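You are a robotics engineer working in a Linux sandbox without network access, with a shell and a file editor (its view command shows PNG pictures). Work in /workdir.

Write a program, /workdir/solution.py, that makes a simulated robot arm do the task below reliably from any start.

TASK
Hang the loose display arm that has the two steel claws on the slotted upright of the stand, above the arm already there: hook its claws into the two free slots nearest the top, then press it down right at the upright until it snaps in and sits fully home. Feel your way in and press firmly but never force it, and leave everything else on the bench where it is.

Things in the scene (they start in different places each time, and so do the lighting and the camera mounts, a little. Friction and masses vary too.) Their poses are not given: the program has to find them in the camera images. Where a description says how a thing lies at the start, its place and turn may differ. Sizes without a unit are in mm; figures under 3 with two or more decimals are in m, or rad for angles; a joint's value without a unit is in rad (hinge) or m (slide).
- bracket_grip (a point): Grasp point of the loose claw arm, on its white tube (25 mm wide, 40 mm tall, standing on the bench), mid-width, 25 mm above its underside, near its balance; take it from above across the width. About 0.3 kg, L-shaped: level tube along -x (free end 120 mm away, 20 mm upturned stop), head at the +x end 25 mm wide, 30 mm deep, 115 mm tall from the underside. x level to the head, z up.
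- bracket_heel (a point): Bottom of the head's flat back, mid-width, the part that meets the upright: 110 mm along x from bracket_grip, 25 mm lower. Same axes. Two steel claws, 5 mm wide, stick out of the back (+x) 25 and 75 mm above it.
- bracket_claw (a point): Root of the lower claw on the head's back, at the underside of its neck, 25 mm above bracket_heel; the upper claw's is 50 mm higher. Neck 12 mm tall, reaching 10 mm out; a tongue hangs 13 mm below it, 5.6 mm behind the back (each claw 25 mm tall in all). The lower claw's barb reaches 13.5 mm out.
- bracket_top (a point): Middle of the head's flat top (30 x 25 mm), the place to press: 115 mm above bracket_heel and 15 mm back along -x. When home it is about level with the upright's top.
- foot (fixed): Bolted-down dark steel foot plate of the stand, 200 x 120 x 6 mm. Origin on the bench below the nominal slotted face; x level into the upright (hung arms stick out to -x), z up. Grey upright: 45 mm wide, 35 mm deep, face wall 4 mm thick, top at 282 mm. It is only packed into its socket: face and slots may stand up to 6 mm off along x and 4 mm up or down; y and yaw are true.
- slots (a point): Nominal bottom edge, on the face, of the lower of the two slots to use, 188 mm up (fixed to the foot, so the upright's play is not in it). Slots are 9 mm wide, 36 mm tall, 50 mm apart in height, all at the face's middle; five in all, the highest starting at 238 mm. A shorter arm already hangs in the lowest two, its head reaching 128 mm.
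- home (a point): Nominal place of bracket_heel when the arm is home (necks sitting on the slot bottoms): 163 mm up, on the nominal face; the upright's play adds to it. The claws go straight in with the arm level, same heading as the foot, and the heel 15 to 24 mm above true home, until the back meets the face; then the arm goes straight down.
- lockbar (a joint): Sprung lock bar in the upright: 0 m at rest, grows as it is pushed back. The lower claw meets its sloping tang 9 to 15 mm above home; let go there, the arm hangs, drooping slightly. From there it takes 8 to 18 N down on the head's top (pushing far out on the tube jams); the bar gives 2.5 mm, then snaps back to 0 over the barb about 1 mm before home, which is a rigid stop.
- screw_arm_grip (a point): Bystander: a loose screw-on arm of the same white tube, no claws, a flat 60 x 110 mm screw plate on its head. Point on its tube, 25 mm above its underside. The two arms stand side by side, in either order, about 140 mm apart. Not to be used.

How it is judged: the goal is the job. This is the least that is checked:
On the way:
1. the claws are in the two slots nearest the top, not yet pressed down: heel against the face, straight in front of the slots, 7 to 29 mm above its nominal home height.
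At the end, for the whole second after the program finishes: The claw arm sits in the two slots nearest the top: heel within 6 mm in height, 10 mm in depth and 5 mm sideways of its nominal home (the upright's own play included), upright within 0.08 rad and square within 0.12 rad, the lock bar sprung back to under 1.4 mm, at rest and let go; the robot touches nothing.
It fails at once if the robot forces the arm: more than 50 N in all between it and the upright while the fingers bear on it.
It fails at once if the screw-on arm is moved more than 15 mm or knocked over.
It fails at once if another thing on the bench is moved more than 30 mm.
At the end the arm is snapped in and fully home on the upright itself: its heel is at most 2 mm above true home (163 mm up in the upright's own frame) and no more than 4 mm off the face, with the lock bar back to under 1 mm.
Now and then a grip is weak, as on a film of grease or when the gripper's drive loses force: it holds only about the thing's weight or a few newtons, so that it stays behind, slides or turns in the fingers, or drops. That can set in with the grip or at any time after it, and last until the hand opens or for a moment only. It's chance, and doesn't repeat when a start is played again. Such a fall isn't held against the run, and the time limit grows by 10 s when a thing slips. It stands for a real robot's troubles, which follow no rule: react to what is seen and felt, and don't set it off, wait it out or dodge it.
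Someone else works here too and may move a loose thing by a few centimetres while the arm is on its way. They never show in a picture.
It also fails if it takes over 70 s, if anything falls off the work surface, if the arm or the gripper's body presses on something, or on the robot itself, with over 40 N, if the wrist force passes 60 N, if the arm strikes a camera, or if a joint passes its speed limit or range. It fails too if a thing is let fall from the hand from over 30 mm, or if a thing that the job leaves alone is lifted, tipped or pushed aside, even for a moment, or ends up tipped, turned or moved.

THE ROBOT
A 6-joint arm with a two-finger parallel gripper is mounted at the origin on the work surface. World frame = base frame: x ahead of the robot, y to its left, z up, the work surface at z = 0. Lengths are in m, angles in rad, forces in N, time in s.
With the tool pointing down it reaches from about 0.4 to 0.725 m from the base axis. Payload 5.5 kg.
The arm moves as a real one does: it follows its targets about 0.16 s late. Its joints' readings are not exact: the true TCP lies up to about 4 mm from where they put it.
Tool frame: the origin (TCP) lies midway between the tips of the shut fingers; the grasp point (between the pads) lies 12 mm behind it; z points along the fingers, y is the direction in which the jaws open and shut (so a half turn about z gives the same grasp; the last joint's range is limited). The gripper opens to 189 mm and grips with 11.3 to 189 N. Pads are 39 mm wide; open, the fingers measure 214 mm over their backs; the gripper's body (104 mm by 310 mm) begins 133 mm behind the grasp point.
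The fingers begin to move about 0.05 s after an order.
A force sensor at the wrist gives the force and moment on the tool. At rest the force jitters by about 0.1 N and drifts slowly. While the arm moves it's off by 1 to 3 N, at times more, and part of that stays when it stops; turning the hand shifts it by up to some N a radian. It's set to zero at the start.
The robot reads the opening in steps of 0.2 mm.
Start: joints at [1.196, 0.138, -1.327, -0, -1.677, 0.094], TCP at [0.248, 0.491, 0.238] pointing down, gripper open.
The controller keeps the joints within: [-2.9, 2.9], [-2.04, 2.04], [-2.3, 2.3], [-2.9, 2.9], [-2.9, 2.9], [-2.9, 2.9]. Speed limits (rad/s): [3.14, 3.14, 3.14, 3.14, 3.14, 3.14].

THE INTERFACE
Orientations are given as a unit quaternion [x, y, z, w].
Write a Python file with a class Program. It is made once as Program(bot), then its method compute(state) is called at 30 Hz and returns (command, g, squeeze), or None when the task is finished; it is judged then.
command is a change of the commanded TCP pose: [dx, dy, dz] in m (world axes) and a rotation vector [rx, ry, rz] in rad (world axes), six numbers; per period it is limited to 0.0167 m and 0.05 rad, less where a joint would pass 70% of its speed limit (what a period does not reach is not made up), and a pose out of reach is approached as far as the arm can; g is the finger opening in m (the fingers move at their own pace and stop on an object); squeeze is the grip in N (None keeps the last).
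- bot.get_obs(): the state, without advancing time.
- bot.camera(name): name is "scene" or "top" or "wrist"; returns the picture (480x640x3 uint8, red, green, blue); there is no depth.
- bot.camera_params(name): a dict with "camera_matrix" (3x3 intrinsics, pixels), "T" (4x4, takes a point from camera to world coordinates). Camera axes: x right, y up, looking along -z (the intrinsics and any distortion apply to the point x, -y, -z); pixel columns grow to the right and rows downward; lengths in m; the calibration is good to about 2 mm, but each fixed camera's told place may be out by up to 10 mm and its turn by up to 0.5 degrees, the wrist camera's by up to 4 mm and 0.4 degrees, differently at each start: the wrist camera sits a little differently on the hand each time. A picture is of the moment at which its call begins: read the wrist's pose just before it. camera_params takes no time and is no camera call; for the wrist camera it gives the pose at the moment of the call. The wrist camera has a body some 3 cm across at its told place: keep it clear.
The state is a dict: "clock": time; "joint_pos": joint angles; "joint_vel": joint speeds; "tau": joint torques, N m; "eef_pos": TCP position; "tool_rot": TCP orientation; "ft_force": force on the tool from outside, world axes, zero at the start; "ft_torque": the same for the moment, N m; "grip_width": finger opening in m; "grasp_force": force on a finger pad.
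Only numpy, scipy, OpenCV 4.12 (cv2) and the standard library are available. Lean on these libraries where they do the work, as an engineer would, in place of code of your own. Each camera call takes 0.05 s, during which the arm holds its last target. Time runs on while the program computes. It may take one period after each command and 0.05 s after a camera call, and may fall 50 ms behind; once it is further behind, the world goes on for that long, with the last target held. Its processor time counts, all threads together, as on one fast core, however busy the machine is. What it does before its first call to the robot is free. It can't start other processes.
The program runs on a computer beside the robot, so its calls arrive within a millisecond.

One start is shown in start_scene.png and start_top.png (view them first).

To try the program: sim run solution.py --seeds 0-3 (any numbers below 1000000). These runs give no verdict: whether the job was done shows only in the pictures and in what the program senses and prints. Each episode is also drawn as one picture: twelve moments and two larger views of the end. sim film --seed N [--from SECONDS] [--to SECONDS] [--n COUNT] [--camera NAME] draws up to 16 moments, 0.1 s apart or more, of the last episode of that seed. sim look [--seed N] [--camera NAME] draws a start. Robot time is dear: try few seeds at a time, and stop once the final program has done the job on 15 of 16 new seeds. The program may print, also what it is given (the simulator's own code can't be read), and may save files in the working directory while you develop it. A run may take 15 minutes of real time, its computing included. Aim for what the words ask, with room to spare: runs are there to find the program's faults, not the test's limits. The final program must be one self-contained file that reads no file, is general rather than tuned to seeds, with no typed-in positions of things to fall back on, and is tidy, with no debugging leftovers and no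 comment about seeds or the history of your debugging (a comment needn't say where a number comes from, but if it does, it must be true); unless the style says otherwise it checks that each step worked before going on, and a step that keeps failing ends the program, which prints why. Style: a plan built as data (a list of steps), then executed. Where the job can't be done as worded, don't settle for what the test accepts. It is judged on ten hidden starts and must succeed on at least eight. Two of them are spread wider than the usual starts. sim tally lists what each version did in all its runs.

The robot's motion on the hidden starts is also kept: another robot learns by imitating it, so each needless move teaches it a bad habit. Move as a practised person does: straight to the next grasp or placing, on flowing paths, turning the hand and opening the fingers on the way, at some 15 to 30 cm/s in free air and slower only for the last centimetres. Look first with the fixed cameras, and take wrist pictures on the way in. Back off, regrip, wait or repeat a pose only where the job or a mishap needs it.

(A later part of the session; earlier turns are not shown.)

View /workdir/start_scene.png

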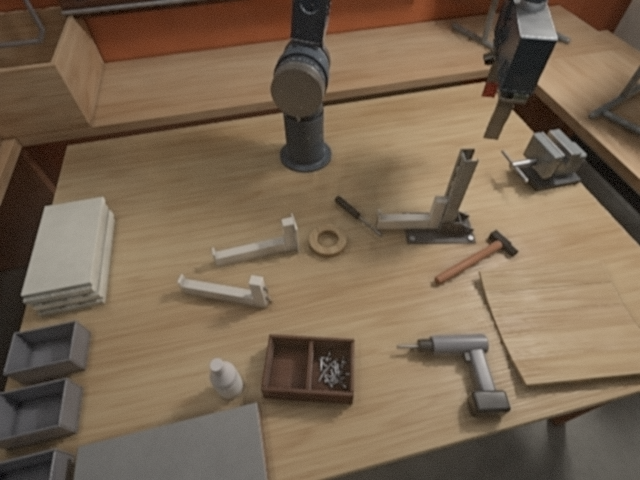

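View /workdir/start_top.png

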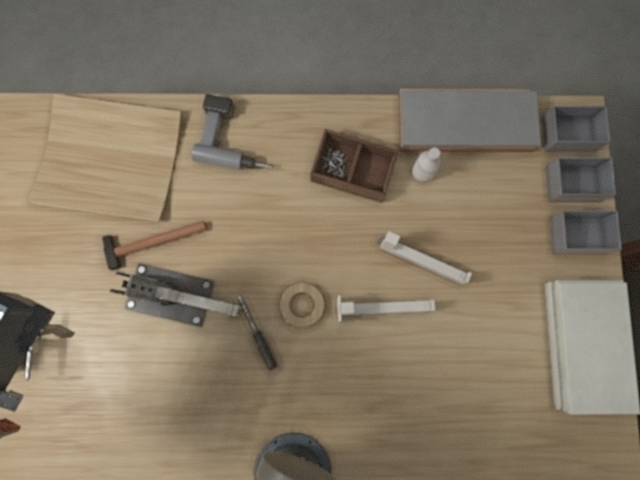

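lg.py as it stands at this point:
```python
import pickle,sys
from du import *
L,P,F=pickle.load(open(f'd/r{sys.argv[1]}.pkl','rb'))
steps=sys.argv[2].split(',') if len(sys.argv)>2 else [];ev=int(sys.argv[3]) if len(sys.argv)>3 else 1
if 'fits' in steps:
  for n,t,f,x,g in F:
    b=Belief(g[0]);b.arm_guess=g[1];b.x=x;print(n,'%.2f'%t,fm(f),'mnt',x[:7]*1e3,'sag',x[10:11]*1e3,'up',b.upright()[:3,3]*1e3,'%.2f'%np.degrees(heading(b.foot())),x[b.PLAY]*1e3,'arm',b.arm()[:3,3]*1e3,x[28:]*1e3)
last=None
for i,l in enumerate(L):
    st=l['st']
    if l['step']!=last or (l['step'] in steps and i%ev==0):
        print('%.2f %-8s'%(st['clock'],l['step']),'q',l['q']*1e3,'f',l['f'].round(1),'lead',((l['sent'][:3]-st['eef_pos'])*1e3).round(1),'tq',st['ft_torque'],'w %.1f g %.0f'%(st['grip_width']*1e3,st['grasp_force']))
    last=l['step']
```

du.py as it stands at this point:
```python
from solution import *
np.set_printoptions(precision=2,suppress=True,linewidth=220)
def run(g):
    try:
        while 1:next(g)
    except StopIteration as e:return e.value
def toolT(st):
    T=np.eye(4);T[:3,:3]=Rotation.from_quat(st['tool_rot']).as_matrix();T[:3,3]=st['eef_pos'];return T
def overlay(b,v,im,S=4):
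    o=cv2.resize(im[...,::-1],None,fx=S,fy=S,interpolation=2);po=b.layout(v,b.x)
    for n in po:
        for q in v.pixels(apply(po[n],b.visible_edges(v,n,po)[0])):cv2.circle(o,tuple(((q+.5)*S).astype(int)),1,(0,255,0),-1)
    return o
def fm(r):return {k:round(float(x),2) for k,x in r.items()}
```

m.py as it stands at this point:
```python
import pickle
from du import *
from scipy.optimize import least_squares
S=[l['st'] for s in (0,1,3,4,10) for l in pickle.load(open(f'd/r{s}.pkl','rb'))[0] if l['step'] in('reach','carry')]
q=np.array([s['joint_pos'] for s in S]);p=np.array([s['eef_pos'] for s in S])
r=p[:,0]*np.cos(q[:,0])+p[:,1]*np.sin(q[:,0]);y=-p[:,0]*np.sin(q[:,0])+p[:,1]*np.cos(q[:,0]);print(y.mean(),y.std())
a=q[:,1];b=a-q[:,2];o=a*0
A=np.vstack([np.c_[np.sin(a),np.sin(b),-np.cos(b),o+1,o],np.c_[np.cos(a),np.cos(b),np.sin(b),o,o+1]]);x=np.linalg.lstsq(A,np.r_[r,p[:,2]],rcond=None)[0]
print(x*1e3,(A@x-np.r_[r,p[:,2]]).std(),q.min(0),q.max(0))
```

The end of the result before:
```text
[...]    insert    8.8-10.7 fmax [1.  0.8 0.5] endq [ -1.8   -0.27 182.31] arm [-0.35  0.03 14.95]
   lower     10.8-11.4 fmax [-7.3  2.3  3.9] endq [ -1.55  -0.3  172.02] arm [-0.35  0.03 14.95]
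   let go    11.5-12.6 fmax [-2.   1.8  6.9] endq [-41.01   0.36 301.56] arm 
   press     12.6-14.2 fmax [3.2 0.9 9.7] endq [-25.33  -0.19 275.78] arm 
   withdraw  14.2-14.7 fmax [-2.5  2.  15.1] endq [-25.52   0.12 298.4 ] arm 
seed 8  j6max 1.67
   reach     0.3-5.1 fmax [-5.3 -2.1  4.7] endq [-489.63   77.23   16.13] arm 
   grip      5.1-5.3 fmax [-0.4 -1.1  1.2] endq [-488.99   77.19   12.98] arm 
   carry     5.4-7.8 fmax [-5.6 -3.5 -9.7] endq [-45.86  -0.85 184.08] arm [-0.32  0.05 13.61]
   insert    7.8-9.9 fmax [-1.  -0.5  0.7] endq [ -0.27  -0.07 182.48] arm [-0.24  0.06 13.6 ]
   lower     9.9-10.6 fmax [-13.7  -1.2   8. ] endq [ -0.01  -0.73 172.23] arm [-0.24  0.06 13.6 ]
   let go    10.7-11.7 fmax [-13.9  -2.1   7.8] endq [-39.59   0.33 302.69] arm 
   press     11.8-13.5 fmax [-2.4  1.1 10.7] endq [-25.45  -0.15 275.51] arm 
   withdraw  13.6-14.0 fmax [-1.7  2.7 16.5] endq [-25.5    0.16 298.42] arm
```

```bash
cd /workdir; python3 lg.py 5 insert,lower | cut -c1-125 | tail -62; echo; python3 lg.py 2 lower | cut -c1-125 ; echo;  python3 lg.py 6 lower | cut -c1-125|head -28; sim film --seed 5 --from 9 --to 12 --n 12 --camera wrist
```

```text
8.62 insert   q [ -7.48  -0.48 182.47] f [-0.  -0.1 -0.1] lead [-0.   2.4 -0.5] tq [-0.03  0.01  0.01] w 24.7 g 90
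8.66 insert   q [ -6.99  -0.4  182.48] f [-0.2  0.1 -0.1] lead [ 0.   2.3 -0.5] tq [-0.05 -0.01  0.  ] w 24.7 g 90
8.69 insert   q [ -6.41  -0.25 182.5 ] f [-0.2 -0.1 -0.3] lead [ 0.1  2.1 -0.5] tq [-0.01  0.02  0.01] w 24.7 g 90
8.72 insert   q [ -5.94  -0.17 182.49] f [-0.1 -0.3 -0.3] lead [ 0.2  2.  -0.4] tq [-0.02  0.03  0.01] w 24.7 g 90
8.76 insert   q [ -5.53  -0.15 182.5 ] f [-0.4 -0.3  0.2] lead [ 0.2  1.9 -0.4] tq [-0.04  0.01  0.01] w 24.7 g 90
8.79 insert   q [ -5.16  -0.14 182.5 ] f [-0.4 -0.1  0.2] lead [ 0.2  1.9 -0.4] tq [-0.04  0.02  0.  ] w 24.7 g 90
8.82 insert   q [ -4.79  -0.14 182.5 ] f [-0.3  0.1  0.1] lead [ 0.2  1.9 -0.4] tq [-0.04  0.02  0.01] w 24.7 g 90
8.86 insert   q [ -4.41  -0.13 182.5 ] f [-0.3  0.2 -0.1] lead [ 0.2  1.9 -0.4] tq [-0.05  0.02  0.01] w 24.7 g 90
8.89 insert   q [ -4.03  -0.13 182.51] f [-0.4 -0.1  0.2] lead [ 0.2  1.9 -0.4] tq [-0.05  0.01  0.01] w 24.7 g 90
8.93 insert   q [ -3.66  -0.12 182.5 ] f [-0.4  0.   0.2] lead [ 0.2  1.9 -0.4] tq [-0.05  0.01  0.01] w 24.7 g 90
8.96 insert   q [ -3.29  -0.12 182.5 ] f [-0.3  0.3  0.4] lead [ 0.2  1.9 -0.4] tq [-0.05  0.01  0.01] w 24.7 g 90
8.99 insert   q [ -2.91  -0.11 182.5 ] f [-0.6  0.1  0.1] lead [ 0.2  1.9 -0.4] tq [-0.05  0.01  0.01] w 24.7 g 90
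9.03 insert   q [ -2.54  -0.11 182.51] f [-0.3  0.1  0.2] lead [ 0.2  1.9 -0.4] tq [-0.05  0.01  0.01] w 24.7 g 90
9.06 insert   q [ -2.17  -0.11 182.5 ] f [-0.2  0.1  0. ] lead [ 0.2  1.8 -0.4] tq [-0.04  0.02  0.01] w 24.7 g 90
9.09 insert   q [ -1.8   -0.1  182.51] f [-0.2  0.3  0.1] lead [ 0.2  1.8 -0.4] tq [-0.04  0.01  0.01] w 24.7 g 90
9.12 insert   q [ -1.43  -0.1  182.5 ] f [-0.1  0.1  0.3] lead [ 0.2  1.8 -0.4] tq [-0.03  0.01  0.01] w 24.7 g 90
9.16 insert   q [ -1.06  -0.1  182.5 ] f [0.  0.3 0.3] lead [ 0.2  1.8 -0.4] tq [-0.05  0.01  0.01] w 24.7 g 90
9.19 insert   q [ -0.69  -0.09 182.5 ] f [-0.2 -0.1  0.3] lead [ 0.2  1.8 -0.4] tq [-0.04  0.    0.01] w 24.7 g 90
9.22 insert   q [ -0.32  -0.09 182.51] f [ 0.1 -0.  -0.2] lead [ 0.2  1.8 -0.4] tq [-0.04  0.01  0.01] w 24.7 g 90
9.26 insert   q [  0.04  -0.09 182.5 ] f [-0.4 -0.1  0.3] lead [ 0.2  1.8 -0.4] tq [-0.04  0.01  0.01] w 24.7 g 90
9.29 lower    q [  0.33  -0.08 182.46] f [-4.  -0.4 -1.1] lead [-0.2 -0.6 -0.9] tq [-0.95  0.13 -0.02] w 24.7 g 90
9.32 lower    q [  0.61  -0.05 182.37] f [-3.2 -1.1 -0.7] lead [-0.2 -0.9 -1.9] tq [-0.96  0.04 -0.04] w 24.7 g 90
9.36 lower    q [  0.77  -0.01 182.3 ] f [-1.3 -0.8 -0.4] lead [-0.2 -1.  -2.8] tq [-0.44 -0.07 -0.07] w 24.7 g 90
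9.39 lower    q [  0.78  -0.04 182.31] f [-3.6  0.3 -0.1] lead [-0.2 -1.  -3.8] tq [-0.8  0.2  0. ] w 24.7 g 90
9.43 lower    q [  0.87  -0.19 182.32] f [-5.4  1.4 -0.1] lead [-0.3 -1.1 -4.8] tq [-1.36  0.66  0.13] w 24.7 g 90
9.46 lower    q [  0.99  -0.36 182.35] f [-6.7  3.2  0.4] lead [-0.5 -1.2 -5.8] tq [-1.69  1.12  0.24] w 24.7 g 90
9.49 lower    q [  1.25  -0.73 182.4 ] f [-6.8  3.1  0.7] lead [-0.9 -1.4 -6.8] tq [-1.65  1.13  0.23] w 24.7 g 90
9.53 lower    q [  1.67  -1.3  182.49] f [-6.6  3.   0.3] lead [-1.5 -1.7 -7.7] tq [-1.62  1.08  0.23] w 24.7 g 90
9.56 lower    q [  2.16  -1.98 182.6 ] f [-6.2  2.9  1.5] lead [-2.3 -2.  -7.6] tq [-1.49  1.33  0.38] w 24.7 g 90
9.59 lower    q [  2.47  -2.24 182.32] f [-2.3  7.2  3.3] lead [-2.6 -2.3 -7.6] tq [-0.17  2.26  0.79] w 24.7 g 90
9.62 lower    q [  2.56  -2.27 181.7 ] f [-2.8  7.   2.3] lead [-2.7 -2.3 -7.3] tq [-0.26  2.27  0.82] w 24.7 g 90
9.66 lower    q [  2.74  -2.22 181.11] f [-2.7  7.   2.6] lead [-2.7 -2.5 -7.1] tq [-0.29  2.12  0.71] w 24.7 g 90
9.69 lower    q [  2.85  -2.23 180.6 ] f [-2.3  6.9  2.3] lead [-2.8 -2.6 -7. ] tq [-0.22  2.13  0.74] w 24.7 g 90
9.72 lower    q [  2.92  -2.24 180.12] f [-2.   6.8  2.2] lead [-2.8 -2.7 -6.9] tq [-0.16  2.16  0.75] w 24.7 g 90
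9.76 lower    q [  2.95  -2.25 179.67] f [-2.   7.2  2.5] lead [-2.8 -2.7 -6.8] tq [-0.12  2.15  0.76] w 24.7 g 90
9.79 lower    q [  2.98  -2.25 179.24] f [-2.1  7.   2.3] lead [-2.8 -2.7 -6.8] tq [-0.1   2.16  0.76] w 24.7 g 90
9.82 lower    q [  2.99  -2.25 178.82] f [-1.9  7.5  2.4] lead [-2.8 -2.8 -6.8] tq [-0.08  2.16  0.76] w 24.7 g 90
9.86 lower    q [  3.    -2.26 178.4 ] f [-1.8  7.1  2.4] lead [-2.8 -2.8 -6.7] tq [-0.07  2.16  0.76] w 24.7 g 90
9.89 lower    q [  3.01  -2.26 177.99] f [-1.7  7.6  2.6] lead [-2.8 -2.8 -6.7] tq [-0.06  2.16  0.77] w 24.7 g 90
9.93 lower    q [  3.02  -2.26 177.59] f [-1.6  7.3  2.4] lead [-2.8 -2.8 -6.7] tq [-0.06  2.15  0.78] w 24.7 g 90
9.96 lower    q [  3.02  -2.27 177.19] f [-1.7  7.4  2.2] lead [-2.8 -2.8 -6.7] tq [-0.05  2.15  0.78] w 24.7 g 90
9.99 lower    q [  3.03  -2.27 176.79] f [-2.   7.2  2.3] lead [-2.8 -2.8 -6.7] tq [-0.05  2.14  0.78] w 24.7 g 90
10.03 lower    q [  3.04  -2.27 176.39] f [-1.8  7.6  2.3] lead [-2.8 -2.8 -6.7] tq [-0.05  2.15  0.79] w 24.7 g 90
10.06 lower    q [  3.04  -2.27 175.99] f [-2.1  7.1  2.1] lead [-2.8 -2.8 -6.7] tq [-0.04  2.15  0.78] w 24.7 g 90
10.09 lower    q [  3.04  -2.28 175.59] f [-1.6  7.4  2.2] lead [-2.8 -2.8 -6.7] tq [-0.04  2.15  0.79] w 24.7 g 90
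10.12 lower    q [  3.05  -2.29 175.2 ] f [-1.7  7.2  2. ] lead [-2.8 -2.8 -6.7] tq [-0.03  2.13  0.79] w 24.7 g 90
10.16 lower    q [  3.05  -2.28 174.8 ] f [-1.8  7.3  2.1] lead [-2.8 -2.8 -6.7] tq [-0.03  2.13  0.79] w 24.7 g 90
10.19 lower    q [  3.05  -2.29 174.4 ] f [-1.7  7.2  2. ] lead [-2.8 -2.8 -6.7] tq [-0.02  2.15  0.79] w 24.7 g 90
10.22 lower    q [  3.06  -2.29 174.  ] f [-1.7  7.3  1.9] lead [-2.8 -2.8 -6.7] tq [-0.02  2.14  0.79] w 24.7 g 90
10.26 lower    q [  3.06  -2.3  173.61] f [-1.9  7.3  1.8] lead [-2.9 -2.8 -6.7] tq [-0.02  2.14  0.79] w 24.7 g 90
10.29 lower    q [  3.07  -2.29 173.21] f [-1.8  7.6  1.9] lead [-2.8 -2.8 -6.7] tq [-0.02  2.14  0.79] w 24.7 g 90
10.32 lower    q [  3.07  -2.3  172.82] f [-1.5  7.2  2.2] lead [-2.9 -2.8 -6.7] tq [-0.01  2.13  0.79] w 24.7 g 90
10.36 lower    q [  3.08  -2.3  172.42] f [-1.7  7.3  2. ] lead [0. 0. 0.] tq [-0.01  2.14  0.8 ] w 24.7 g 90
10.44 lower    q [  3.09  -2.3  171.5 ] f [-1.6  7.4  1.1] lead [-0.  -0.   0.9] tq [-0.01  2.12  0.79] w 24.7 g 90
10.47 lower    q [  3.1   -2.33 171.45] f [-3.   8.2  5.5] lead [-0. -0.  1.] tq [-0.35  2.38  0.88] w 24.7 g 90
10.51 lower    q [  3.06  -2.2  170.86] f [-2.1  6.   2.3] lead [ 0.1 -0.   1.5] tq [-0.1   1.69  0.65] w 24.7 g 90
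10.54 lower    q [  3.23  -2.23 170.42] f [-3.7  7.1  0.8] lead [-0.  -0.2  1.9] tq [-0.71  2.15  0.77] w 24.7 g 90
10.57 lower    q [  3.32  -2.23 170.46] f [-6.8  7.2  0.3] lead [-0.1 -0.3  1.8] tq [-1.64  2.3   0.8 ] w 24.7 g 90
10.61 lower    q [  3.4   -2.16 170.66] f [-4.6  7.5 -0.7] lead [-0.  -0.3  1.5] tq [-1.04  2.22  0.75] w 24.7 g 90
10.64 let go   q [  1.94  -2.   178.44] f [-4.1  8.1 -0.7] lead [-0.1 -0.5  1.2] tq [-0.89  2.43  0.85] w 24.7 g 90
11.78 press    q [-36.44   0.56 308.55] f [-0.7  1.  -1.5] lead [ 2.4 10.7 -5.8] tq [0.03 0.12 0.  ] w 1.5 g 0
14.38 search   q [-25.35  -0.07 269.97] f [-0.  0.  0.] lead [-0.1 -0.1 -2. ] tq [-0.    0.01  0.  ] w 0.5 g 0

0.00 survey   q [130.83 361.8  238.03] f [0. 0. 0.] lead [0. 0. 0.] tq [-0.  0.  0.] w 188.5 g 0
0.32 reach    q [130.83 361.8  238.03] f [-0.1 -0.1  0. ] lead [ 2.5 -3.2  2.3] tq [-0.  0. -0.] w 188.5 g 0
5.68 grip     q [-562.02 -234.36   18.24] f [-0.1 -0.4 -0.4] lead [-0.4  0.  -3.7] tq [ 0.02 -0.    0.  ] w 58.0 g 0
5.92 carry    q [-453.64 -215.69    0.87] f [0.3 0.7 5.8] lead [-0.2 -0.   0.3] tq [0.12 0.28 0.04] w 24.7 g 100
8.92 insert   q [-43.37  -0.91 181.43] f [-0.1  0.1 -0. ] lead [ 3.5 16.3  0.2] tq [ 0.15  0.   -0.  ] w 24.7 g 100
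10.95 lower    q [ -0.1   -0.08 182.49] f [-7.4 -1.1  2. ] lead [-0.2 -0.6 -0.9] tq [-2.08  0.26 -0.04] w 24.7 g 100
10.98 lower    q [ -0.09  -0.01 182.45] f [-9.8 -2.4  2.9] lead [-0.1 -0.6 -1.9] tq [-2.9  -0.04 -0.22] w 24.7 g 100
11.02 lower    q [ -0.1   -0.01 182.41] f [-9.8 -2.6  3.2] lead [-0.  -0.6 -2.9] tq [-2.73 -0.13 -0.21] w 24.7 g 100
11.05 lower    q [ -0.1   -0.   182.42] f [-9.7 -2.7  3.3] lead [-0.  -0.6 -3.9] tq [-2.77 -0.08 -0.2 ] w 24.7 g 100
11.08 lower    q [ -0.1   -0.   182.42] f [-9.9 -2.6  3.3] lead [-0.  -0.6 -4.9] tq [-2.77 -0.09 -0.21] w 24.7 g 100
11.12 lower    q [ -0.1    0.   182.41] f [-9.8 -2.4  2.9] lead [-0.  -0.6 -5.9] tq [-2.76 -0.1  -0.21] w 24.7 g 100
11.15 lower    q [ -0.1    0.   182.41] f [-9.9 -2.6  2.7] lead [-0.  -0.6 -6.9] tq [-2.77 -0.09 -0.22] w 24.7 g 100
11.18 lower    q [ -0.08  -0.03 182.42] f [-11.7  -1.4   3.5] lead [-0.1 -0.6 -7.9] tq [-3.22  0.35 -0.12] w 24.7 g 100
11.22 lower    q [ -0.06  -0.13 182.41] f [-16.    0.6   6.6] lead [-0.2 -0.6 -8. ] tq [-4.45  1.42  0.19] w 24.7 g 100
11.25 lower    q [ -0.08  -0.12 182.04] f [-17.2   0.8   7.9] lead [-0.2 -0.6 -8. ] tq [-4.41  1.27  0.07] w 24.7 g 100
11.28 lower    q [ -0.08  -0.18 181.44] f [-20.    0.4   9.4] lead [-0.2 -0.6 -7.8] tq [-5.17  1.37  0.09] w 24.7 g 100
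11.32 lower    q [ -0.08  -0.2  180.82] f [-20.9  -0.    9.6] lead [-0.2 -0.6 -7.6] tq [-5.36  1.35  0.05] w 24.7 g 100
11.35 lower    q [ -0.08  -0.2  180.23] f [-21.4  -0.2   9.6] lead [-0.2 -0.6 -7.4] tq [-5.46  1.36  0.05] w 24.7 g 100
11.38 lower    q [ -0.08  -0.2  179.7 ] f [-21.8  -0.3   9.6] lead [-0.2 -0.6 -7.3] tq [-5.51  1.36  0.05] w 24.7 g 100
11.42 lower    q [ -0.08  -0.2  179.2 ] f [-21.4  -0.5   9.9] lead [-0.2 -0.6 -7.2] tq [-5.55  1.37  0.04] w 24.7 g 100
11.45 lower    q [ -0.08  -0.21 178.75] f [-21.9  -0.2   9.8] lead [-0.2 -0.6 -7.1] tq [-5.57  1.36  0.04] w 24.7 g 100
11.48 lower    q [ -0.09  -0.2  178.3 ] f [-21.7  -0.2  10. ] lead [-0.2 -0.6 -7.1] tq [-5.58  1.37  0.05] w 24.7 g 100
11.52 lower    q [ -0.08  -0.2  177.87] f [-21.9  -0.4   9.8] lead [-0.2 -0.6 -7. ] tq [-5.61  1.38  0.05] w 24.7 g 100
11.55 lower    q [ -0.08  -0.21 177.45] f [-21.7  -0.2  10.2] lead [-0.2 -0.6 -7. ] tq [-5.63  1.38  0.04] w 24.7 g 100
11.58 lower    q [ -0.09  -0.21 177.04] f [-22.   -0.6   9.5] lead [-0.2 -0.6 -7. ] tq [-5.63  1.38  0.04] w 24.7 g 100
11.62 lower    q [ -0.09  -0.21 176.63] f [-21.7  -0.3   9.8] lead [-0.2 -0.6 -7. ] tq [-5.64  1.39  0.04] w 24.7 g 100
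11.65 lower    q [ -0.09  -0.2  176.22] f [-22.2  -0.1  10.2] lead [-0.2 -0.6 -7. ] tq [-5.65  1.38  0.05] w 24.7 g 100
11.68 lower    q [ -0.08  -0.21 175.83] f [-22.3  -0.2   9.8] lead [-0.2 -0.6 -7. ] tq [-5.67  1.39  0.04] w 24.7 g 100
11.72 lower    q [ -0.09  -0.21 175.43] f [-21.9  -0.4  10.2] lead [-0.2 -0.6 -7. ] tq [-5.67  1.39  0.05] w 24.7 g 100
11.75 lower    q [ -0.09  -0.21 175.02] f [-22.   -0.5  10.2] lead [-0.2 -0.6 -7. ] tq [-5.69  1.39  0.04] w 24.7 g 100
11.78 lower    q [ -0.09  -0.21 174.63] f [-22.1  -0.4  10.4] lead [-0.2 -0.6 -7. ] tq [-5.7   1.4   0.06] w 24.7 g 100
11.82 lower    q [ -0.09  -0.21 174.23] f [-22.3  -0.4  10.4] lead [-0.2 -0.6 -7. ] tq [-5.71  1.4   0.05] w 24.7 g 100
11.85 lower    q [ -0.09  -0.21 173.84] f [-22.2  -0.5  10.6] lead [-0.2 -0.6 -7. ] tq [-5.72  1.41  0.05] w 24.7 g 100
11.88 lower    q [ -0.09  -0.21 173.45] f [-22.7  -0.4  10.7] lead [-0.2 -0.6 -7. ] tq [-5.77  1.42  0.05] w 24.7 g 100
11.92 lower    q [ -0.1   -0.21 173.06] f [-22.9  -0.1  11.7] lead [-0.2 -0.6 -7. ] tq [-5.83  1.43  0.04] w 24.7 g 100
11.95 lower    q [ -0.11  -0.21 172.69] f [-23.7  -0.4  12.8] lead [-0.2 -0.6 -7.1] tq [-5.91  1.44  0.04] w 24.7 g 100
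11.98 lower    q [ -0.12  -0.2  172.34] f [-24.3  -0.3  13.5] lead [0. 0. 0.] tq [-5.99  1.47  0.04] w 24.7 g 100
12.07 let go   q [ -0.56  -0.28 171.46] f [-25.2  -0.5  13.4] lead [0.  0.  0.9] tq [-6.09  1.47  0.03] w 24.7 g 100
13.17 press    q [-34.86   1.14 300.81] f [ 0.3 -0.1 -0.9] lead [ 3.5  8.8 -5. ] tq [ 0.13 -0.06 -0.01] w 1.5 g 0
15.10 withdraw q [-25.07  -0.12 275.42] f [-1.8  1.8 14.7] lead [0.  0.  1.2] tq [-0.21  0.47  0.02] w 0.5 g 8
15.57 end      q [-25.26  -0.05 299.86] f [0.3 0.4 0.5] lead [0.1 0.2 3.8] tq [ 0.   -0.01  0.  ] w 0.5 g 0

0.00 survey   q [285.41 309.29 238.03] f [0. 0. 0.] lead [0. 0. 0.] tq [ 0. -0.  0.] w 188.5 g 0
0.45 reach    q [285.42 309.29 238.03] f [-0.1  0.1  0.2] lead [ 2.1 -3.4  2.4] tq [-0.   -0.01  0.  ] w 188.5 g 0
5.02 grip     q [-490.21  -28.96   15.66] f [-2.7  1.5 -0.1] lead [-0.7 -0.3 -4.9] tq [-0.06  0.04  0.09] w 58.0 g 0
5.25 carry    q [-586.33   26.07   -3.  ] f [-1.7  2.2  6.5] lead [-0.3 -0.2  0. ] tq [0.45 0.39 0.14] w 24.7 g 100
9.65 insert   q [-46.05  -0.93 180.27] f [ 0.3 -0.5  0.3] lead [ 2.1 19.2  1.6] tq [ 0.18 -0.01 -0.01] w 24.7 g 100
11.72 lower    q [  0.34  -0.08 182.48] f [-5.6 -0.8 -1.2] lead [-0.1 -0.6 -0.9] tq [-1.5   0.03 -0.04] w 24.7 g 100
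11.75 lower    q [  0.43   0.03 182.36] f [-10.   -1.5  -1.5] lead [ 0.  -0.7 -1.8] tq [-2.41 -0.12 -0.16] w 24.7 g 100
11.78 lower    q [  0.46   0.05 182.28] f [-9.1 -1.5 -0.1] lead [ 0.1 -0.7 -2.8] tq [-1.99 -0.16 -0.15] w 24.7 g 100
11.82 lower    q [  0.46   0.05 182.28] f [-9.7 -1.8 -0.3] lead [ 0.1 -0.7 -3.8] tq [-2.1  -0.19 -0.13] w 24.7 g 100
11.85 lower    q [  0.46   0.05 182.29] f [-9.5 -1.9  0.4] lead [ 0.1 -0.7 -4.8] tq [-2.12 -0.17 -0.13] w 24.7 g 100
11.88 lower    q [  0.46   0.05 182.28] f [-9.3 -1.4  0.2] lead [ 0.1 -0.7 -5.8] tq [-2.1  -0.17 -0.13] w 24.7 g 100
11.92 lower    q [  0.46   0.05 182.28] f [-9.5 -1.7  0. ] lead [ 0.1 -0.7 -6.8] tq [-2.08 -0.17 -0.14] w 24.7 g 100
11.95 lower    q [  0.47   0.   182.28] f [-10.8  -0.1  -0.6] lead [ 0.  -0.7 -7.8] tq [-2.37  0.17 -0.06] w 24.7 g 100
11.98 lower    q [  0.52  -0.24 182.27] f [-15.1   3.   -2.4] lead [-0.2 -0.8 -7.9] tq [-3.56  1.    0.29] w 24.7 g 100
12.02 lower    q [  0.6   -0.43 182.07] f [-13.2   3.6   3.5] lead [-0.4 -0.8 -7.9] tq [-2.94  1.1   0.23] w 24.7 g 100
12.05 lower    q [  0.63  -0.73 181.62] f [-18.4   2.3   6. ] lead [-0.7 -0.8 -7.9] tq [-4.33  1.02  0.18] w 24.7 g 100
12.08 lower    q [  0.64  -0.88 181.1 ] f [-21.4   1.6   7.2] lead [-0.8 -0.8 -7.7] tq [-5.18  0.84  0.11] w 24.7 g 100
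12.12 lower    q [  0.65  -0.98 180.61] f [-23.2   1.1   7.8] lead [-0.9 -0.8 -7.7] tq [-5.67  0.75  0.08] w 24.7 g 100
12.15 lower    q [  0.66  -1.03 180.15] f [-24.3   0.4   8.1] lead [-1.  -0.8 -7.6] tq [-5.98  0.7   0.08] w 24.7 g 100
12.18 lower    q [  0.66  -1.07 179.69] f [-24.8   0.4   8.5] lead [-1.  -0.8 -7.5] tq [-6.19  0.66  0.05] w 24.7 g 100
12.22 lower    q [  0.66  -1.1  179.27] f [-25.4   0.3   8.7] lead [-1.  -0.8 -7.5] tq [-6.33  0.63  0.05] w 24.7 g 100
12.25 lower    q [  0.66  -1.11 178.83] f [-25.9   0.2   8.6] lead [-1.  -0.8 -7.5] tq [-6.44  0.61  0.04] w 24.7 g 100
12.28 lower    q [  0.66  -1.13 178.42] f [-26.2   0.1   8.6] lead [-1.1 -0.8 -7.5] tq [-6.52  0.59  0.04] w 24.7 g 100
12.32 lower    q [  0.66  -1.14 178.  ] f [-26.2  -0.1   8.8] lead [-1.1 -0.8 -7.4] tq [-6.58  0.58  0.03] w 24.7 g 100
12.35 back off q [  0.66  -1.15 177.59] f [-26.7  -0.1   9.2] lead [0. 0. 1.] tq [-6.64  0.56  0.03] w 24.7 g 100
13.47 insert   q [-25.19  -0.78 183.32] f [0.6 0.1 0.2] lead [-0.8 -1.4 -1.2] tq [-0.04  0.03 -0.01] w 24.7 g 100
15.53 lower    q [  0.38  -0.13 182.43] f [-9.8 -0.1 -2.4] lead [-0.2 -0.6 -0.9] tq [-2.53  0.22 -0.02] w 24.7 g 100
15.57 lower    q [  0.46  -0.13 182.28] f [-13.4   0.2  -0.6] lead [-0.1 -0.7 -1.8] tq [-3.49  0.2  -0.02] w 24.7 g 100
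picture: /workdir/pics/part_0_5.png
```

View /workdir/pics/part_0_5.png

```bash
cd /workdir; python3 lg.py 5 fits | cut -c1-220 | tail -16; cat > m.py <<'E'
import pickle
from du import *
for s,a,b in((5,9.15,10.0),(7,10.65,11.45)):
  L,P,F=pickle.load(open(f'd/r{s}.pkl','rb'))
  r=None
  for l in L:
    st=l['st'];t=st['clock']
    if a<t<b:
        if r is None:r=st['joint_pos'];print(r)
        print('%.2f'%t,l['step'],(st['joint_pos']-r)*1e3,st['tau'].round(1),l['f'].round(1),((l['sent']-pose_vector(toolT(st),l['sent'][3]))*1e3).round(1))
E
python3 m.py
```

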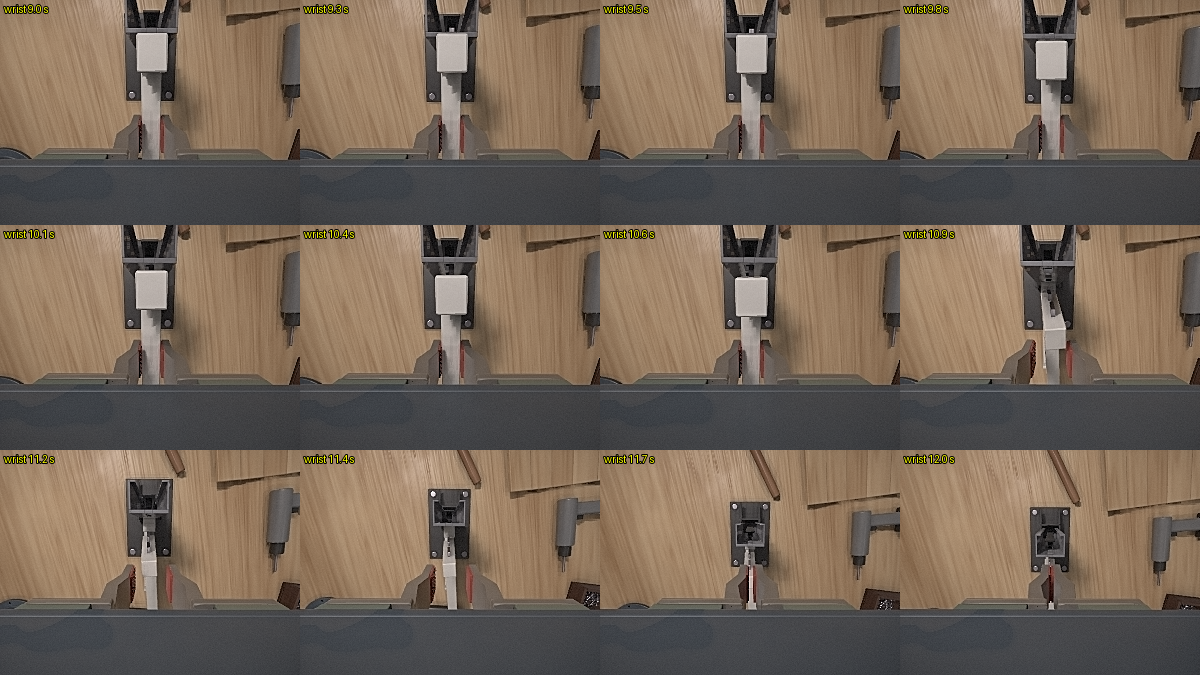

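```text
23 6.56 {'arm': 0.87, 'foot': 0.6} mnt [-1.75 -3.81  0.5  -0.35 -0.69  4.03 -0.95] sag [0.28] up [442.2  255.02  -2.28] 80.14 [ 5.04 -2.28] arm [-0.33  0.02 14.41] [ 0.34 -1.86 -0.32]
24 6.88 {'arm': 0.84, 'foot': 0.5} mnt [-1.78 -3.74  0.5  -0.63 -0.81  3.98 -0.92] sag [0.27] up [442.18 255.    -2.29] 80.15 [ 5.07 -2.29] arm [-0.25  0.03 14.4 ] [ 0.21 -1.79 -0.29]
25 7.19 {'arm': 0.94, 'foot': 0.94, 'upright': 0.89} mnt [-1.82 -3.54  0.47 -1.46 -0.94  3.98 -0.92] sag [0.32] up [442.13 255.06  -2.25] 80.17 [ 5.12 -2.25] arm [-0.27  0.03 14.45] [ 0.05 -1.08 -0.27]
26 7.34 {'arm': 0.93, 'foot': 1.0, 'upright': 0.84} mnt [-1.78 -3.47  0.4  -1.74 -0.77  4.06 -1.14] sag [0.41] up [442.03 255.16  -2.27] 80.18 [ 5.07 -2.27] arm [-0.28  0.03 14.5 ] [ 0.09 -0.81 -0.32]
27 7.76 {'arm': 0.94, 'foot': 1.0, 'upright': 0.76} mnt [-1.72 -3.43  0.45 -1.92 -0.54  4.14 -0.9 ] sag [0.56] up [441.91 255.24  -2.32] 80.20 [ 5.05 -2.32] arm [-0.28  0.03 14.51] [ 0.21 -0.65 -0.36]
28 10.44 {'arm': 0.5, 'foot': 1.0, 'upright': 0.72} mnt [-1.62 -3.44  0.48 -1.93 -0.17  4.24 -0.79] sag [0.67] up [441.77 255.28  -2.24] 80.21 [ 5.03 -2.24] arm [ 0.27  0.03 14.41] [ 0.57 -0.18 -0.42]
28 10.64 {'arm': 0.94} mnt [-1.47 -3.42  0.47 -1.98  0.25  3.92 -0.81] sag [0.56] up [441.99 255.22  -2.27] 80.19 [ 5.08 -2.27] arm [-1.33 -0.01 17.83] [-1.54  0.73  0.53]
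0.00 survey   q [206.43 227.74 238.03] f [0. 0. 0.] lead [0. 0. 0.] tq [-0.01 -0.   -0.  ] w 188.5 g 0
0.41 reach    q [206.43 227.74 238.03] f [ 0.2 -0.2 -0. ] lead [ 1.4 -3.5  2.7] tq [-0.  0. -0.] w 188.5 g 0
4.58 grip     q [-449.45 -121.12   20.51] f [ 0.1 -0.8 -0.4] lead [-0.3 -0.6 -4.6] tq [ 0.01 -0.03 -0.  ] w 58.0 g 0
4.86 carry    q [-370.34 -196.66    2.26] f [ 2.1 -0.5  4.3] lead [-0.3 -0.5  0.4] tq [ 0.69 -0.03 -0.06] w 24.7 g 100
7.22 insert   q [-45.38   1.01 180.42] f [-0.7 -0.7  0.5] lead [ 4.7 18.1  1.3] tq [0.08 0.01 0.01] w 24.7 g 90
9.29 lower    q [  0.33  -0.08 182.46] f [-4.  -0.4 -1.1] lead [-0.2 -0.6 -0.9] tq [-0.95  0.13 -0.02] w 24.7 g 90
10.64 let go   q [  1.94  -2.   178.44] f [-4.1  8.1 -0.7] lead [-0.1 -0.5  1.2] tq [-0.89  2.43  0.85] w 24.7 g 90
11.78 press    q [-36.44   0.56 308.55] f [-0.7  1.  -1.5] lead [ 2.4 10.7 -5.8] tq [0.03 0.12 0.  ] w 1.5 g 0
14.38 search   q [-25.35  -0.07 269.97] f [-0.  0.  0.] lead [-0.1 -0.1 -2. ] tq [-0.    0.01  0.  ] w 0.5 g 0
[ 0.45 -0.14 -1.7  -0.   -1.59 -0.95]
9.16 insert [0. 0. 0. 0. 0. 0.] [ 11.  -13.8  70.3   3.8   3.7   0.6] [0.  0.3 0.3] [ 0.2  1.8 -0.4  0.   0.8  0.1]
9.19 insert [0.67 0.49 0.43 0.01 0.05 0.67] [ 11.  -13.9  70.3   3.8   3.7   0.7] [-0.2 -0.1  0.3] [ 0.2  1.8 -0.4  0.   0.8  0. ]
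9.22 insert [1.34 0.96 0.87 0.01 0.1  1.33] [ 11.  -13.9  70.3   3.8   3.7   0.6] [ 0.1 -0.  -0.2] [ 0.2  1.8 -0.4  0.   0.8  0.1]
9.26 insert [2.01 1.45 1.3  0.02 0.15 2.  ] [ 11.  -13.9  70.3   3.8   3.7   0.7] [-0.4 -0.1  0.3] [ 0.2  1.8 -0.4  0.   0.8  0. ]
9.29 lower [ 2.6   1.93  1.66 -0.02  0.14  2.71] [ 13.3 -14.1  71.8   3.8   3.9   0.6] [-4.  -0.4 -1.1] [-0.2 -0.6 -0.9  0.1  0.6 -0. ]
9.32 lower [ 3.18  2.44  1.97 -0.03  0.15  3.45] [ 12.3 -15.3  71.7   3.8   4.    0.6] [-3.2 -1.1 -0.7] [-0.2 -0.9 -1.9  0.3  0.5 -0.2]
9.36 lower [3.5  2.74 2.1  0.   0.16 3.83] [ 10.4 -17.   69.3   3.8   4.3   0.5] [-1.3 -0.8 -0.4] [-0.2 -1.  -2.8  0.4  0.5 -0.3]
9.39 lower [ 3.49  2.72  2.09 -0.02  0.23  3.82] [  6.4 -21.5  62.8   3.8   4.8   0.4] [-3.6  0.3 -0.1] [-0.2 -1.  -3.8  0.3  0.5 -0.3]
9.43 lower [ 3.48  2.73  2.09 -0.03  0.59  3.78] [  4.  -25.1  54.9   3.8   5.7   0.2] [-5.4  1.4 -0.1] [-0.3 -1.1 -4.8  0.3  0.7  0. ]
9.46 lower [ 3.48  2.72  2.08 -0.04  1.02  3.77] [  2.6 -27.8  45.7   3.9   6.9   0. ] [-6.7  3.2  0.4] [-0.5 -1.2 -5.8  0.3  0.9  0.4]
9.49 lower [ 3.49  2.73  2.09 -0.04  1.95  3.76] [  2.3 -28.8  37.3   3.9   7.   -0.1] [-6.8  3.1  0.7] [-0.9 -1.4 -6.8  0.3  1.5  1.1]
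9.53 lower [ 3.49  2.72  2.08 -0.04  3.4   3.76] [  2.1 -29.5  28.8   3.9   6.8  -0.2] [-6.6  3.   0.3] [-1.5 -1.7 -7.7  0.3  2.3  2.3]
9.56 lower [ 3.49  2.73  2.08 -0.03  5.11  3.71] [  2.1 -29.9  21.7   3.9   6.7  -0.2] [-6.2  2.9  1.5] [-2.3 -2.  -7.6  0.2  3.3  3.7]
9.59 lower [3.51 2.73 1.38 0.08 6.69 3.21] [  2.1 -30.2  23.2   3.9   7.2   0.1] [-2.3  7.2  3.3] [-2.6 -2.3 -7.6 -0.3  3.9  4.4]
9.62 lower [3.52 2.72 0.12 0.11 8.17 2.65] [  2.2 -30.4  24.9   3.3   7.2   0.2] [-2.8  7.   2.3] [-2.7 -2.3 -7.3 -0.8  4.1  4.5]
9.66 lower [ 3.51  2.73 -1.09  0.47  9.51  2.65] [  2.2 -30.5  25.1   2.7   7.1   0.1] [-2.7  7.   2.6] [-2.7 -2.5 -7.1 -0.9  4.5  4.4]
9.69 lower [ 3.52  2.72 -2.15  0.64 10.72  2.64] [  2.2 -30.5  24.9   2.7   7.    0.1] [-2.3  6.9  2.3] [-2.8 -2.6 -7.  -0.9  4.7  4.4]
9.72 lower [ 3.52  2.72 -3.12  0.73 11.77  2.64] [  2.2 -30.6  24.8   2.7   7.    0.1] [-2.   6.8  2.2] [-2.8 -2.7 -6.9 -0.9  4.8  4.4]
9.76 lower [ 3.52  2.73 -4.03  0.79 12.71  2.63] [  2.2 -30.6  24.8   2.6   7.1   0.1] [-2.   7.2  2.5] [-2.8 -2.7 -6.8 -0.9  4.9  4.4]
9.79 lower [ 3.52  2.72 -4.9   0.82 13.61  2.63] [  2.2 -30.6  24.8   2.6   7.1   0.1] [-2.1  7.   2.3] [-2.8 -2.7 -6.8 -0.9  4.9  4.4]
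9.82 lower [ 3.52  2.72 -5.75  0.84 14.47  2.63] [  2.3 -30.6  24.8   2.6   7.1   0.1] [-1.9  7.5  2.4] [-2.8 -2.8 -6.8 -0.9  4.9  4.4]
9.86 lower [ 3.52  2.72 -6.58  0.85 15.32  2.63] [  2.3 -30.6  24.8   2.5   7.    0.1] [-1.8  7.1  2.4] [-2.8 -2.8 -6.7 -0.9  5.   4.5]
9.89 lower [ 3.52  2.73 -7.4   0.86 16.15  2.63] [  2.3 -30.6  24.7   2.6   7.    0.1] [-1.7  7.6  2.6] [-2.8 -2.8 -6.7 -0.9  5.   4.4]
9.93 lower [ 3.52  2.72 -8.21  0.87 16.97  2.63] [  2.3 -30.5  24.7   2.5   7.    0.1] [-1.6  7.3  2.4] [-2.8 -2.8 -6.7 -0.9  5.   4.5]
9.96 lower [ 3.52  2.73 -9.02  0.88 17.79  2.63] [  2.3 -30.5  24.7   2.5   7.1   0.1] [-1.7  7.4  2.2] [-2.8 -2.8 -6.7 -0.9  5.   4.5]
9.99 lower [ 3.52  2.72 -9.83  0.88 18.6   2.63] [  2.3 -30.5  24.7   2.5   7.    0.1] [-2.   7.2  2.3] [-2.8 -2.8 -6.7 -0.9  5.   4.5]
[ 0.43 -0.   -1.55 -0.   -1.59  2.03]
10.67 insert [0. 0. 0. 0. 0. 0.] [ 11.  -23.5  70.7   0.4  -3.7   0.7] [-0.   0.1  0.3] [-0.2  2.2 -0.5  0.   1.5 -0.3]
10.70 insert [ 0.65  0.34  0.35  0.   -0.    0.66] [ 11.  -23.5  70.7   0.6  -3.7   0.6] [-0.1  0.4  0. ] [-0.2  2.2 -0.5  0.   1.5 -0.3]
10.73 insert [ 1.32  0.68  0.68  0.   -0.01  1.32] [ 11.  -23.6  70.7   0.8  -3.7   0.7] [-0.3  0.   0.2] [-0.2  2.2 -0.5  0.   1.5 -0.3]
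10.77 lower [ 1.88  1.03  0.95 -0.06 -0.2   1.98] [ 13.9 -24.   72.    1.   -3.    0.6] [-4.1 -0.3 -0.8] [-0.2 -0.6 -1.2  0.1  1.7 -0.1]
10.80 lower [ 2.41  1.4   1.18 -0.07 -0.42  2.77] [ 12.9 -24.8  71.9   1.2  -2.9   0.6] [-4.7  0.2 -1.1] [-0.1 -0.9 -2.1  0.4  1.9  0.2]
10.83 lower [ 2.66  1.59  1.25 -0.02 -0.41  3.13] [ 10.1 -26.4  68.6   1.3  -2.5   0.5] [-1.9 -0.1 -0.7] [-0.1 -1.  -3.1  0.5  1.9  0.3]
10.87 lower [ 2.66  1.58  1.26 -0.04 -0.41  3.13] [  4.4 -31.4  61.4   1.5  -1.2   0.3] [-2.6 -0.1  0.2] [-0.1 -1.  -4.1  0.5  1.9  0.3]
10.90 lower [ 2.65  1.57  1.26 -0.05 -0.41  3.13] [  1.4 -34.7  53.1   1.7   0.7   0. ] [-2.6 -0.5  0.6] [-0.1 -1.  -5.1  0.5  1.9  0.3]
10.93 lower [ 2.66  1.57  1.25 -0.04 -0.41  3.12] [ -0.3 -37.1  43.5   1.9   3.1  -0.2] [-2.7 -0.5  0.3] [-0.1 -1.  -6.1  0.5  1.9  0.3]
10.97 lower [ 2.66  1.57  1.25 -0.05 -0.31  3.11] [ -1.6 -39.2  32.7   2.1   5.2  -0.4] [-3.7  1.1 -0.6] [-0.1 -1.  -7.1  0.5  1.8  0.2]
11.00 lower [ 2.66  1.58  1.23 -0.04  0.59  3.08] [ -2.7 -41.2  22.2   2.3   6.1  -0.6] [-3.6  2.3 -0.6] [-0.5 -1.2 -8.1  0.4  1.4 -0.6]
11.03 lower [ 2.63  1.56  0.52 -0.12  2.61  2.66] [ -3.9 -43.1  20.7   2.5   5.5  -0.5] [-7.3  0.3  3.9] [-1.1 -1.4 -8.1  0.1  0.9 -1.8]
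11.07 lower [ 2.67  1.56 -1.18 -0.04  4.95  2.21] [ -4.8 -44.6  21.7   2.6   5.2  -0.5] [-2.5  2.1  3. ] [-1.3 -1.6 -7.6 -0.4  0.6 -2.3]
11.10 lower [ 2.66  1.57 -3.39 -0.04  7.3   1.66] [ -6.1 -46.5  22.6   2.8   5.1  -0.4] [-2.6  2.1  2.4] [-1.4 -1.6 -6.9 -1.   0.5 -2.4]
11.13 lower [ 2.67  1.58 -5.75 -0.01  9.58  1.57] [ -7.4 -48.3  23.4   3.    4.6  -0.5] [-1.6  1.5  1. ] [-1.4 -1.6 -6.2 -1.1  0.5 -2.4]
11.17 lower [ 2.67  1.57 -8.   -0.   11.75  1.59] [ -8.8 -50.3  23.5   3.2   4.   -0.6] [-0.6  1.   0.4] [-1.4 -1.6 -5.4 -1.1  0.6 -2.3]
11.20 lower [  2.67   1.58 -10.07  -0.    13.67   1.6 ] [-10.2 -52.1  23.5   3.3   3.6  -0.7] [-0.   0.4  0.3] [-1.3 -1.6 -4.8 -1.1  0.6 -2.1]
11.23 lower [  2.67   1.57 -11.93   0.    15.22   1.6 ] [-11.6 -54.   23.4   3.5   3.6  -0.7] [0.1 0.3 0.1] [-1.2 -1.5 -4.3 -1.1  0.7 -1.9]
11.27 lower [  2.66   1.57 -13.61  -0.01  16.41   1.57] [-12.1 -56.   23.3   3.7   3.8  -0.7] [-1.   0.2  1.1] [-1.  -1.4 -3.8 -1.1  1.  -1.4]
11.30 lower [  2.46   1.57 -15.12  -0.02  17.4    1.17] [-10.3 -57.9  23.    3.9   3.9  -0.6] [-1.5  0.4  1.3] [-0.8 -1.2 -3.5 -1.3  1.2 -1. ]
11.33 lower [  2.21   1.57 -16.5   -0.02  18.32   1.  ] [-10.3 -59.8  23.    4.1   4.   -0.7] [-2.   0.   1.7] [-0.6 -1.  -3.2 -1.3  1.4 -0.6]
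11.37 lower [  1.94   1.57 -17.79  -0.03  19.22   0.92] [-10.2 -61.7  22.9   4.3   4.1  -0.6] [-1.9  0.2  1.5] [-0.5 -0.8 -3.  -1.1  1.6 -0.2]
11.40 lower [  1.68   1.57 -18.98  -0.03  20.12   0.83] [-10.1 -63.6  22.8   4.4   4.1  -0.7] [-1.9  0.1  1.7] [ 0.   0.   0.  -0.9  1.7  0. ]
```

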